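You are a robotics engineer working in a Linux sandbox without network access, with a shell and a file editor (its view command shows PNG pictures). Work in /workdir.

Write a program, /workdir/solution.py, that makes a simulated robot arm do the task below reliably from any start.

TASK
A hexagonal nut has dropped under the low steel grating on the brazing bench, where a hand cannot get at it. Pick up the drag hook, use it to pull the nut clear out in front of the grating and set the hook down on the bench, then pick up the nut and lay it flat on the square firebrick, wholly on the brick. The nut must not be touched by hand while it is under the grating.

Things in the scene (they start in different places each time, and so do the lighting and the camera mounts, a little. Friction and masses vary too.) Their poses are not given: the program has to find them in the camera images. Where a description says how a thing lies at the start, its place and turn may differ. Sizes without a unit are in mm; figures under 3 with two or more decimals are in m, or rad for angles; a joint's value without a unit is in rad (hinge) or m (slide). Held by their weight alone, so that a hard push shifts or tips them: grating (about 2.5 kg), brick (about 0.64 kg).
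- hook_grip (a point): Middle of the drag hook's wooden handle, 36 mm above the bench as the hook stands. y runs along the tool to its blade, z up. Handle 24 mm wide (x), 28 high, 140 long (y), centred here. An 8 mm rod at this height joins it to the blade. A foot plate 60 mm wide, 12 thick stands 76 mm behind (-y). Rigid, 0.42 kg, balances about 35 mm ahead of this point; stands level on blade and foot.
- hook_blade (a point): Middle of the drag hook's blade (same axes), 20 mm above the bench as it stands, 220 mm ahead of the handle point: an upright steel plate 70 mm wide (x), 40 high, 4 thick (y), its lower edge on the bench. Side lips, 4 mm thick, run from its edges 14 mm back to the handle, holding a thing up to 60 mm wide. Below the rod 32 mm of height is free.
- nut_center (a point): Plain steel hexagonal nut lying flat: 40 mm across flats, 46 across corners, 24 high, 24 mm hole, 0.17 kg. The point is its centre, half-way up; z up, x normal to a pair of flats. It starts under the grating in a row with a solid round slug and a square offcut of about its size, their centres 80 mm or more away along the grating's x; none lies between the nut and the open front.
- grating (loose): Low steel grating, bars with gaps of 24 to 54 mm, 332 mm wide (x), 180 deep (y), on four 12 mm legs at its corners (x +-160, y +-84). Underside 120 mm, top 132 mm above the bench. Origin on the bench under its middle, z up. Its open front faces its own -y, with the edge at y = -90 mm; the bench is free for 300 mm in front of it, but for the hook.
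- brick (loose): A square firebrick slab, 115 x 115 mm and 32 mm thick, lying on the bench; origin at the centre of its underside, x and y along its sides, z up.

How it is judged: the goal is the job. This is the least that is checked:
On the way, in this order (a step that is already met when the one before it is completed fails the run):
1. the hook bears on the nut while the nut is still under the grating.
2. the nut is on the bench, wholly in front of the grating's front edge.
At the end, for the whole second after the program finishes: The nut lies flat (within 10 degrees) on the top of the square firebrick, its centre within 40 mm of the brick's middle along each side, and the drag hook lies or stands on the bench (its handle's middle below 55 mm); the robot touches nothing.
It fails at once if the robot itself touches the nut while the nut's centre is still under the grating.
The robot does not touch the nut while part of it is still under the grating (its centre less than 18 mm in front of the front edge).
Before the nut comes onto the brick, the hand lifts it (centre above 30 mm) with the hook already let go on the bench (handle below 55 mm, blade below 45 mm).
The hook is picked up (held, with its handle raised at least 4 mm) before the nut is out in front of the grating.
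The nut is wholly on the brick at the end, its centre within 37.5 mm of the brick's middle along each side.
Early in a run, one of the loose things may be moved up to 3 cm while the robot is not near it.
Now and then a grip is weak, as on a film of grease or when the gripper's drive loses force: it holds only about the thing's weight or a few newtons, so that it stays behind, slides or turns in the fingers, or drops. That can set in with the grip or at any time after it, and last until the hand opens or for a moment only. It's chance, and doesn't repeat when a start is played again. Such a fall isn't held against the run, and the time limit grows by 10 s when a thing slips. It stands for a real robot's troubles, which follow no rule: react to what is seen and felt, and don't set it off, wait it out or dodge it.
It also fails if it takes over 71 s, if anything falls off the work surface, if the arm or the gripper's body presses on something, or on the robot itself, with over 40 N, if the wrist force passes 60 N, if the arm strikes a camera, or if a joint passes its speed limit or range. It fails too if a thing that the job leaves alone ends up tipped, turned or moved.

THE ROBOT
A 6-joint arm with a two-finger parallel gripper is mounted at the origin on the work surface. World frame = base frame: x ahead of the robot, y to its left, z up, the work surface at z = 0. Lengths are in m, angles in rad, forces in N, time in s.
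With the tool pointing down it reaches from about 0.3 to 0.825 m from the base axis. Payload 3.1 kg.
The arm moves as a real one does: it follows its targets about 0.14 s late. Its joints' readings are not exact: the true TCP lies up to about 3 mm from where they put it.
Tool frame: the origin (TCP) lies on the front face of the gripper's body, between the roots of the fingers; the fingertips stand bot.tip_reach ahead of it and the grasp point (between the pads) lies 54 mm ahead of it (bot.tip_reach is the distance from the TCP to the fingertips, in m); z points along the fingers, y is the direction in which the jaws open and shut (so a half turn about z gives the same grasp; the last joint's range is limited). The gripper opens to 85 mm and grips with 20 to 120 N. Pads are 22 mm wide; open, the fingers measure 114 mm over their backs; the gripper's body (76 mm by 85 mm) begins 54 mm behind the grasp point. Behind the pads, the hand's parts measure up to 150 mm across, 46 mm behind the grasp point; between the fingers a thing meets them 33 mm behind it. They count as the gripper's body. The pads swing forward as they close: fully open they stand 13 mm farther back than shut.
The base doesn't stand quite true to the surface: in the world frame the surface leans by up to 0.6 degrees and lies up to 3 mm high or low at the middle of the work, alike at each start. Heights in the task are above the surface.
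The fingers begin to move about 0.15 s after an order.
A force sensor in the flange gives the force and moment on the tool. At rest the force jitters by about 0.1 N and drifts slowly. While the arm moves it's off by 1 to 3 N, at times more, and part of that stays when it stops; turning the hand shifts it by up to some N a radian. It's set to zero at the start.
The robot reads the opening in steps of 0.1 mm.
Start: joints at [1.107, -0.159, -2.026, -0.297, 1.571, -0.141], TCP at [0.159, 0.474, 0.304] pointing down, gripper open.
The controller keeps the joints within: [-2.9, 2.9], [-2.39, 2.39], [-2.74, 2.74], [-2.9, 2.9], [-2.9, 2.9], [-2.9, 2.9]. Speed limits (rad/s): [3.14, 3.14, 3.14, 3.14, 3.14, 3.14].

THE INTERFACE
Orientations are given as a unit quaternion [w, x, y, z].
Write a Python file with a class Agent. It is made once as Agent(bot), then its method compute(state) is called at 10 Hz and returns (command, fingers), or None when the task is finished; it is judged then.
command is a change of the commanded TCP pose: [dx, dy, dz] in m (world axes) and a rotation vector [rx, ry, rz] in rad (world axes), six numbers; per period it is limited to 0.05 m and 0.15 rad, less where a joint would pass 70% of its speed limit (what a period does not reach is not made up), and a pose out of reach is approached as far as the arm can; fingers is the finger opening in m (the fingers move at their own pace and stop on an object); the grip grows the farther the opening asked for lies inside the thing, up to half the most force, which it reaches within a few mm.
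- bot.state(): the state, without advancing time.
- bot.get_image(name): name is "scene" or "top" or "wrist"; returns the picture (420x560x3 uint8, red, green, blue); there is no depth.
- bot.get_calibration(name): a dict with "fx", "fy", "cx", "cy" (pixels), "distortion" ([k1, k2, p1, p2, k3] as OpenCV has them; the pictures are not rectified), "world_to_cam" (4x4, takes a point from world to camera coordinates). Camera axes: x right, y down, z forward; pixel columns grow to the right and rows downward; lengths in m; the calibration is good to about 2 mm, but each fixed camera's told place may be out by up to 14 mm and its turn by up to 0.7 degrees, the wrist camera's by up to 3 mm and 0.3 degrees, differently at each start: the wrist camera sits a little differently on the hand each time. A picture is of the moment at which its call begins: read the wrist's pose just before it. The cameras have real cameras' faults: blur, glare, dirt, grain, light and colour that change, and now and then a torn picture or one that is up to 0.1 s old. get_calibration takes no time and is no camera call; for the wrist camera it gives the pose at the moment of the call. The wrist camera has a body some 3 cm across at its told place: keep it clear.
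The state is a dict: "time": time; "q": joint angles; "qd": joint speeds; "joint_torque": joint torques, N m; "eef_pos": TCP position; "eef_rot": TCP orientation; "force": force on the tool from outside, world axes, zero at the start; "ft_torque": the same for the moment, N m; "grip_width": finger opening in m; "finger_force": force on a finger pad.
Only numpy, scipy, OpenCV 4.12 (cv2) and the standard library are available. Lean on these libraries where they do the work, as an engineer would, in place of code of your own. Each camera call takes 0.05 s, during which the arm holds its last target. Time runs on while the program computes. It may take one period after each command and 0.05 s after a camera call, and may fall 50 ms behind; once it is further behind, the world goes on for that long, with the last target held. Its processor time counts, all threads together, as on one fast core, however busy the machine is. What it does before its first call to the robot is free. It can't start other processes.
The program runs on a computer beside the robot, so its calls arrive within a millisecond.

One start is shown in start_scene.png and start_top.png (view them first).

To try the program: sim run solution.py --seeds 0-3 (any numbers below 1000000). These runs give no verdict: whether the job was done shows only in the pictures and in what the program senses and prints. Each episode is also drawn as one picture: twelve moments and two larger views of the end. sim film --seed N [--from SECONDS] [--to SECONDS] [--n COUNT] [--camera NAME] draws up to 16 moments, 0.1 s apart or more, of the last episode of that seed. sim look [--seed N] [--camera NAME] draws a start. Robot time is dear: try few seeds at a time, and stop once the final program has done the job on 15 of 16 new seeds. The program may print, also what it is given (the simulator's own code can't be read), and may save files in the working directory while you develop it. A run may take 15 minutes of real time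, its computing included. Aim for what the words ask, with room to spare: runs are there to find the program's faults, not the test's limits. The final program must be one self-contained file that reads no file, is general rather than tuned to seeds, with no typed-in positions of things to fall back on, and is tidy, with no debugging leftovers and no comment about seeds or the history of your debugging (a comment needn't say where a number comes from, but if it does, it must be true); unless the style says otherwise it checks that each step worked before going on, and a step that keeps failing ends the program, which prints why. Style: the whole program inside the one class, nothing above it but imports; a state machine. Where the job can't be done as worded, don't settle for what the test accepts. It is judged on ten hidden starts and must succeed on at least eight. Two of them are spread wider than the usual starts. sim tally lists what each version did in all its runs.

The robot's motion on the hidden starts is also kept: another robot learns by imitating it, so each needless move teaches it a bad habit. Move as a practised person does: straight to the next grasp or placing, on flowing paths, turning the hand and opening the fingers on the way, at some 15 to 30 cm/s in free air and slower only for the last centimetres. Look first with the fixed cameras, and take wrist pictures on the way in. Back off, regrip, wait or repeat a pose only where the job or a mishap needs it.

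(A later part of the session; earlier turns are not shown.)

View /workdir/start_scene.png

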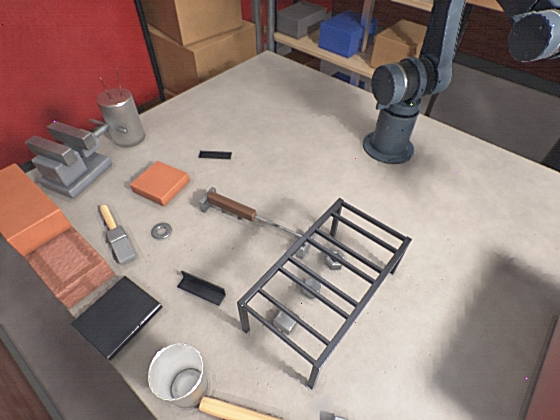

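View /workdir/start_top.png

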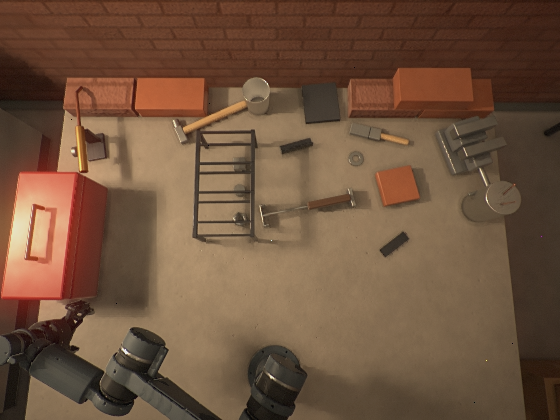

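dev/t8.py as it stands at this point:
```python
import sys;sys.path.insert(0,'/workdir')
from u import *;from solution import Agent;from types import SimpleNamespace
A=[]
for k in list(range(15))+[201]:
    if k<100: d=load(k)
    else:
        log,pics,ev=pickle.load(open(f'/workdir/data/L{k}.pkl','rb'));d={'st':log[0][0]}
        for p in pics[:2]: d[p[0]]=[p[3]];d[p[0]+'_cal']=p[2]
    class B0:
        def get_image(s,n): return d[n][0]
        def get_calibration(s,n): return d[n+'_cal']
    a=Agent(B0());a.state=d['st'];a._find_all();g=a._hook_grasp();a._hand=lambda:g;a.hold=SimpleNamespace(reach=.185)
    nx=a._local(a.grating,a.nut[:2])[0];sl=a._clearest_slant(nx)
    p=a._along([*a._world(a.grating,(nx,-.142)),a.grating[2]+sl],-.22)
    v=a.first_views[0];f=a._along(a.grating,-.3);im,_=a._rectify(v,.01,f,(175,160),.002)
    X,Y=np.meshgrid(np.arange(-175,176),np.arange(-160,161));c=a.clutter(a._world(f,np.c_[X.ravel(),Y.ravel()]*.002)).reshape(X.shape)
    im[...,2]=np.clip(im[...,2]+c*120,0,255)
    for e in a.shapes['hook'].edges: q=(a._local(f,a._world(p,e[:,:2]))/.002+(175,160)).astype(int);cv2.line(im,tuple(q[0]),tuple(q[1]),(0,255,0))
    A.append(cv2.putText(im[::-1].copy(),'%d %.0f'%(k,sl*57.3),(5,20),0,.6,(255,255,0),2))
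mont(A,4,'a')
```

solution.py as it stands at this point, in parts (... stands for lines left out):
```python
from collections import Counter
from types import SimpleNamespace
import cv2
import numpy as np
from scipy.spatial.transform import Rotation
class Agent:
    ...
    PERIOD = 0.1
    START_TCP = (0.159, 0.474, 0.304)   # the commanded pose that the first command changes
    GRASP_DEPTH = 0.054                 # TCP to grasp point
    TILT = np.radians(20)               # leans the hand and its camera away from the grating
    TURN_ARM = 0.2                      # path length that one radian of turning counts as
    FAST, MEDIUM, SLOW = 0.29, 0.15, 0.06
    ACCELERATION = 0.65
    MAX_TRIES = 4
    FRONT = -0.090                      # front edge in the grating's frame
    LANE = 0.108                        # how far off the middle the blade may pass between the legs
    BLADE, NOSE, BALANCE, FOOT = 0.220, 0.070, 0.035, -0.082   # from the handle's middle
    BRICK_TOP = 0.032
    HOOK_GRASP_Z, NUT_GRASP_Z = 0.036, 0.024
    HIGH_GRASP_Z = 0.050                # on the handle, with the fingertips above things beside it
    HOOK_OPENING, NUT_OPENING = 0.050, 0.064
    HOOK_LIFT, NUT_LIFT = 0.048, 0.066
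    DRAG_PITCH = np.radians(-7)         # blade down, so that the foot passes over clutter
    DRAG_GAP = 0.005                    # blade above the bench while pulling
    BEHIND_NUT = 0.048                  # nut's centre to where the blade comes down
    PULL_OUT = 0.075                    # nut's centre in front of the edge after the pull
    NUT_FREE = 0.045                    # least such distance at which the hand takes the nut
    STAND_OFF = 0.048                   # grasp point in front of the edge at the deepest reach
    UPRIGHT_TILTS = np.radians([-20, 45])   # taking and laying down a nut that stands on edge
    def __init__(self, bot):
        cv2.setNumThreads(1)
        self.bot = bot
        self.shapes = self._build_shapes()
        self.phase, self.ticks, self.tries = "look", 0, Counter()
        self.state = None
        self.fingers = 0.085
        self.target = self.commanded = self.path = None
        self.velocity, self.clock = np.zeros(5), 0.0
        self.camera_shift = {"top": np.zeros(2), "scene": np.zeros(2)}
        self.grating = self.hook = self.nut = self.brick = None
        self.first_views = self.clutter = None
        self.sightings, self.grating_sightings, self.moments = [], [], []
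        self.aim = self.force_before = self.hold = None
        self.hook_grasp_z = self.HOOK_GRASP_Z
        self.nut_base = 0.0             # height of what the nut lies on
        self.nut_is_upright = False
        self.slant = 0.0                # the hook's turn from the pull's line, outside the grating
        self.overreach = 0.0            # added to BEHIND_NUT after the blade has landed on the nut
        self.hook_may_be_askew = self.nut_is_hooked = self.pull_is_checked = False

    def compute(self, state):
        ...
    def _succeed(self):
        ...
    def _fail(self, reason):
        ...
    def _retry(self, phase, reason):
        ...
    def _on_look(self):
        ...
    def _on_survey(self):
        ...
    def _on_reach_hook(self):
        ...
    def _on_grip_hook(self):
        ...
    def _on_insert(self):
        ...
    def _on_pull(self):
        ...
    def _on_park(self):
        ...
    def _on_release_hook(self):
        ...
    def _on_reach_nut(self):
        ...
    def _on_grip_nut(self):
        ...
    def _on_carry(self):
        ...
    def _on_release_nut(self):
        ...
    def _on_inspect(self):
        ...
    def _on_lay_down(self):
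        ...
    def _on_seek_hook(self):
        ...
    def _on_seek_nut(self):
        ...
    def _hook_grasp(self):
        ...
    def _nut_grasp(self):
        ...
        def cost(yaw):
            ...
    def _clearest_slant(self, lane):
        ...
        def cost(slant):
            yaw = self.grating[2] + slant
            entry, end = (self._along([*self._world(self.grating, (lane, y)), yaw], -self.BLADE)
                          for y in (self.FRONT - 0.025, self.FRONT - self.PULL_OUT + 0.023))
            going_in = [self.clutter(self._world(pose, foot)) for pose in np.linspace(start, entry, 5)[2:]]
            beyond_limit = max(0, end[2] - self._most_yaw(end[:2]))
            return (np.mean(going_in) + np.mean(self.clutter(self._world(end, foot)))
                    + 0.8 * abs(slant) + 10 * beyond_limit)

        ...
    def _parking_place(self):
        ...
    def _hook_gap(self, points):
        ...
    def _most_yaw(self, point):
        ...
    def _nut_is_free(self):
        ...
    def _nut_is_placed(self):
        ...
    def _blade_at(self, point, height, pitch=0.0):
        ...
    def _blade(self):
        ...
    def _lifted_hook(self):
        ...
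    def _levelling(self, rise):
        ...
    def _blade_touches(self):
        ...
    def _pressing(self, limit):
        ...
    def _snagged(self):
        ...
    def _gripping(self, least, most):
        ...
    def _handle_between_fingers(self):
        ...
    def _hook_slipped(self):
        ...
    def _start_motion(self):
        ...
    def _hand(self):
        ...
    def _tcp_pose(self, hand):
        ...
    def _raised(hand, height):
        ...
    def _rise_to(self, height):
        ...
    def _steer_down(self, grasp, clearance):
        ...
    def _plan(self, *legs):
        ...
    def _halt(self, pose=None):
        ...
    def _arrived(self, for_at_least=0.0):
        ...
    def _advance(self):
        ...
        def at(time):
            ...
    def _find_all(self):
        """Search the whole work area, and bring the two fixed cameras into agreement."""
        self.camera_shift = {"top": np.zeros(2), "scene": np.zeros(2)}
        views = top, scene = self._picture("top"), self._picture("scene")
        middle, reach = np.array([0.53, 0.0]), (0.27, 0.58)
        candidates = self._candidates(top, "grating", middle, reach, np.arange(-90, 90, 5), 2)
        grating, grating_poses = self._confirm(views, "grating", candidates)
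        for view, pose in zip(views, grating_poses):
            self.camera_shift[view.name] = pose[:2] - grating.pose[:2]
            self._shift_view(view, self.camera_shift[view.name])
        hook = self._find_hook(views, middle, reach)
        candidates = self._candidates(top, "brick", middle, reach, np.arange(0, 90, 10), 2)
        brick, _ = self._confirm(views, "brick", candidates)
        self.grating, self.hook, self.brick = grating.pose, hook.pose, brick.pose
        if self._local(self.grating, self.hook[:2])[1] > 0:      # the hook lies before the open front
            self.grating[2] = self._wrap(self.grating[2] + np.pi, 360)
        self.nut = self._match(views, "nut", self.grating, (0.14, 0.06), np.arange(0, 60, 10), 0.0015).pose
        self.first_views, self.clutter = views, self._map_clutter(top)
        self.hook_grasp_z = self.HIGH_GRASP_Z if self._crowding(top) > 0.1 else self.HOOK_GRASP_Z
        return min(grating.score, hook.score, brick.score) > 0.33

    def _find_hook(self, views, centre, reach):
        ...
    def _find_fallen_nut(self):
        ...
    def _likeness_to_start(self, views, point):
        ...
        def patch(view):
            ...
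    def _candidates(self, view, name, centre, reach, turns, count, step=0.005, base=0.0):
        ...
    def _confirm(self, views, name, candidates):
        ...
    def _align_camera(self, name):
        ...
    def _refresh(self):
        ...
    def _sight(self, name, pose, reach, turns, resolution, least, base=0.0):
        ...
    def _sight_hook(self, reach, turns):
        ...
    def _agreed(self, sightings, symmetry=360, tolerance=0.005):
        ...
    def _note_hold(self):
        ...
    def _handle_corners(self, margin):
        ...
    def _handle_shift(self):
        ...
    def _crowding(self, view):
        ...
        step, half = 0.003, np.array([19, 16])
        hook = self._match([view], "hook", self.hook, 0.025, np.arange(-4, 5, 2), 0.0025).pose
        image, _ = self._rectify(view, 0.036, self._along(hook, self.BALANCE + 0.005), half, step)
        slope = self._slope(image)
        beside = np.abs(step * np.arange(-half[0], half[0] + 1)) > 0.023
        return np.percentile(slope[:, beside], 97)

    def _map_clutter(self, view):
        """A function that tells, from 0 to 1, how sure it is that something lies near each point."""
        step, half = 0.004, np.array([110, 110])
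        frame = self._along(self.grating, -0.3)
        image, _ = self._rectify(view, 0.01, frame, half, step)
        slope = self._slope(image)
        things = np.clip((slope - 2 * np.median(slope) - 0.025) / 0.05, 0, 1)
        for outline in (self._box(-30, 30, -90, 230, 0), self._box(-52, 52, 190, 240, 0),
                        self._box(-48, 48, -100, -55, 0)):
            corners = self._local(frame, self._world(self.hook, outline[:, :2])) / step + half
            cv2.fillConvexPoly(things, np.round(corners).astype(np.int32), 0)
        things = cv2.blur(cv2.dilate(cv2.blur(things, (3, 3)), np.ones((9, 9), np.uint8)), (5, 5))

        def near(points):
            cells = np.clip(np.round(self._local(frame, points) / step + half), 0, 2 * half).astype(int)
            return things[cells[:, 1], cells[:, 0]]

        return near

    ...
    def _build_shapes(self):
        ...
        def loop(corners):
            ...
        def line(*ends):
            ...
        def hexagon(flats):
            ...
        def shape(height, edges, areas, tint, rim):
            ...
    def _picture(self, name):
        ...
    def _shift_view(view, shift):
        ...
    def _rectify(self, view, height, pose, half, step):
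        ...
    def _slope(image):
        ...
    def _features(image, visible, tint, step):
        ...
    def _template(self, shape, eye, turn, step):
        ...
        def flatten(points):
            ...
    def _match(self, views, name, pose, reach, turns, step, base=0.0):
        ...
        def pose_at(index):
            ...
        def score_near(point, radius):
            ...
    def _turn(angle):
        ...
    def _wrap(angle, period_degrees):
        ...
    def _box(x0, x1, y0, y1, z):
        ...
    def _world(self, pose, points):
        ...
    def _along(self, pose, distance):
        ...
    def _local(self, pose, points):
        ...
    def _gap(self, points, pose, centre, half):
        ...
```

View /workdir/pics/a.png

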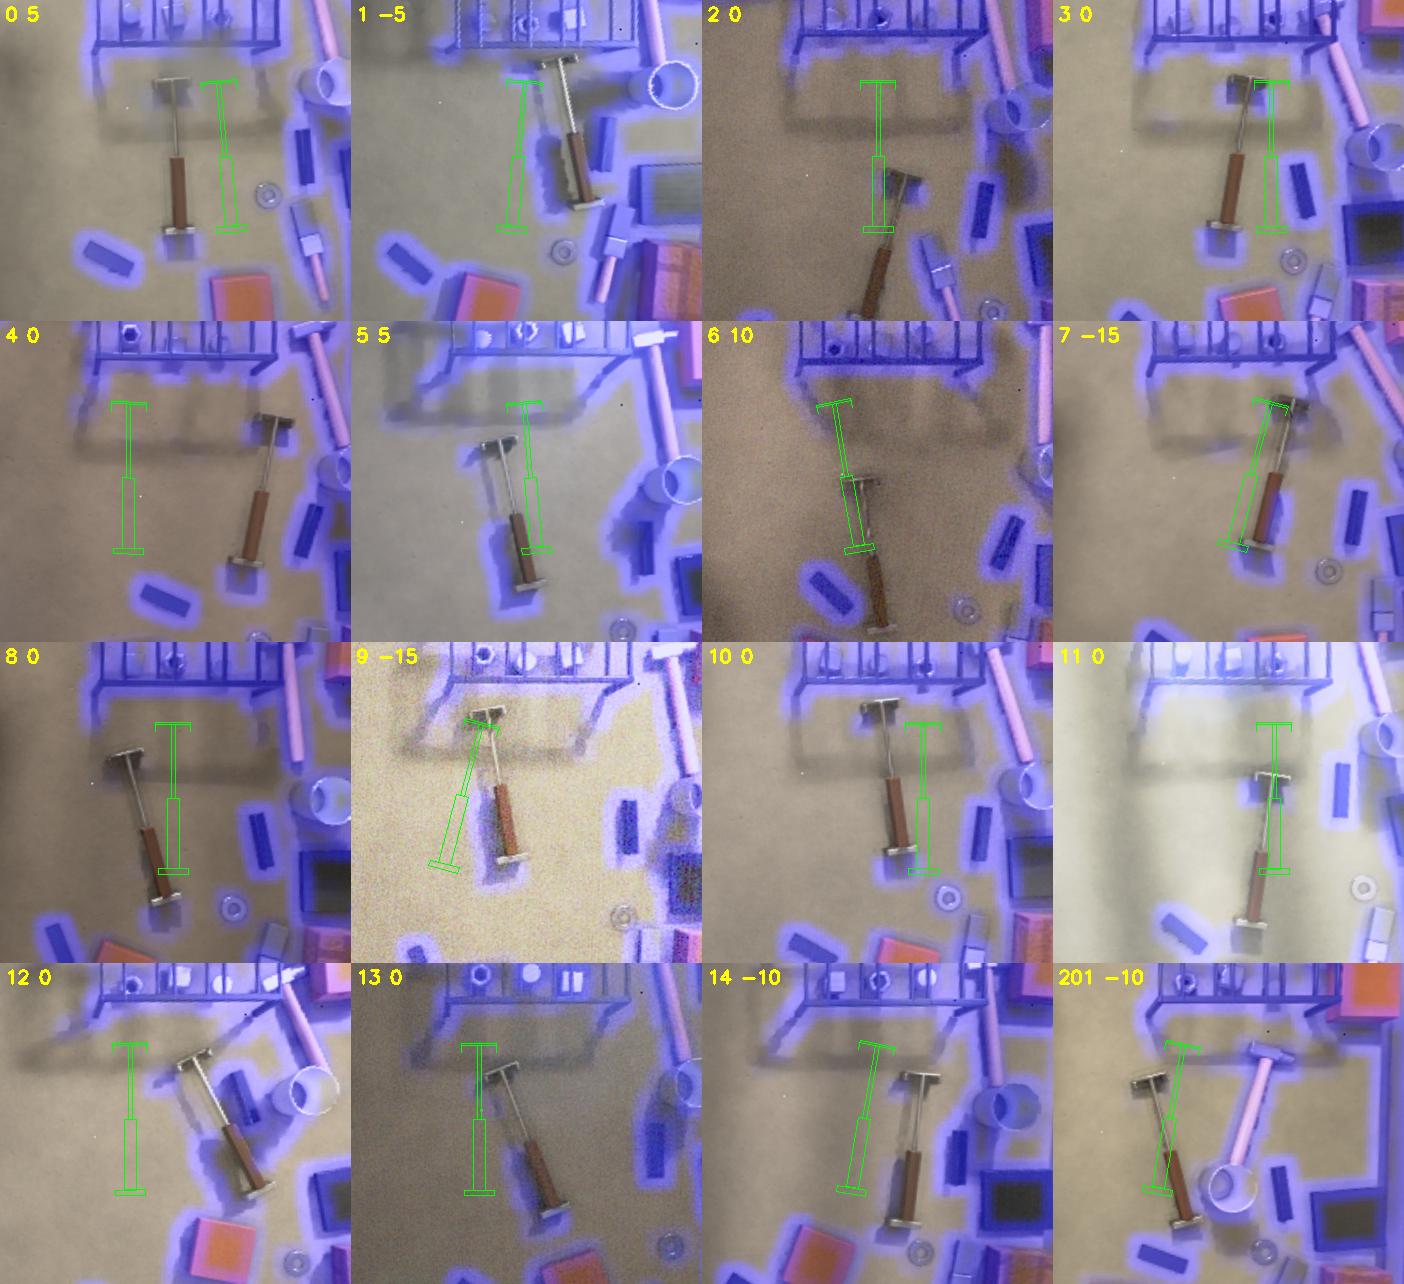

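```bash
cd /workdir && cp solution.py dev/before_shadow.py && python3 - <<'E'
s=open('solution.py').read()
def rep(a,b):
    global s
    assert s.count(a)==1,a
    s=s.replace(a,b)
rep("""        self.first_views = self.clutter = None
""","""        self.first_views = self.clutter = self.sure_clutter = None
""")
rep("""        self.first_views, self.clutter = views, self._map_clutter(top)
""","""        self.first_views, self.clutter = views, self._map_clutter(top)
        self.sure_clutter = self._map_clutter(top, self._box(-66, 66, -145, 80, 0))    # less the hook's shadow
""")
rep('''    def _map_clutter(self, view):
''','''    def _map_clutter(self, view, *ignored):
''')
rep("""                        self._box(-48, 48, -100, -55, 0)):
""","""                        self._box(-48, 48, -100, -55, 0), *ignored):
""")
rep("""            going_in = [self.clutter(self._world(pose, foot)) for pose in np.linspace(start, entry, 5)[2:]]
""","""            going_in = [self.sure_clutter(self._world(pose, foot)) for pose in np.linspace(start, entry, 5)[2:]]
""")
rep("np.mean(self.clutter(self._world(end, foot)))","np.mean(self.sure_clutter(self._world(end, foot)))")
open('solution.py','w').write(s)
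E
sed -i 's/c=a.clutter(/c=a.sure_clutter(/' dev/t8.py; python3 dev/t8.py
```

View /workdir/pics/a.png

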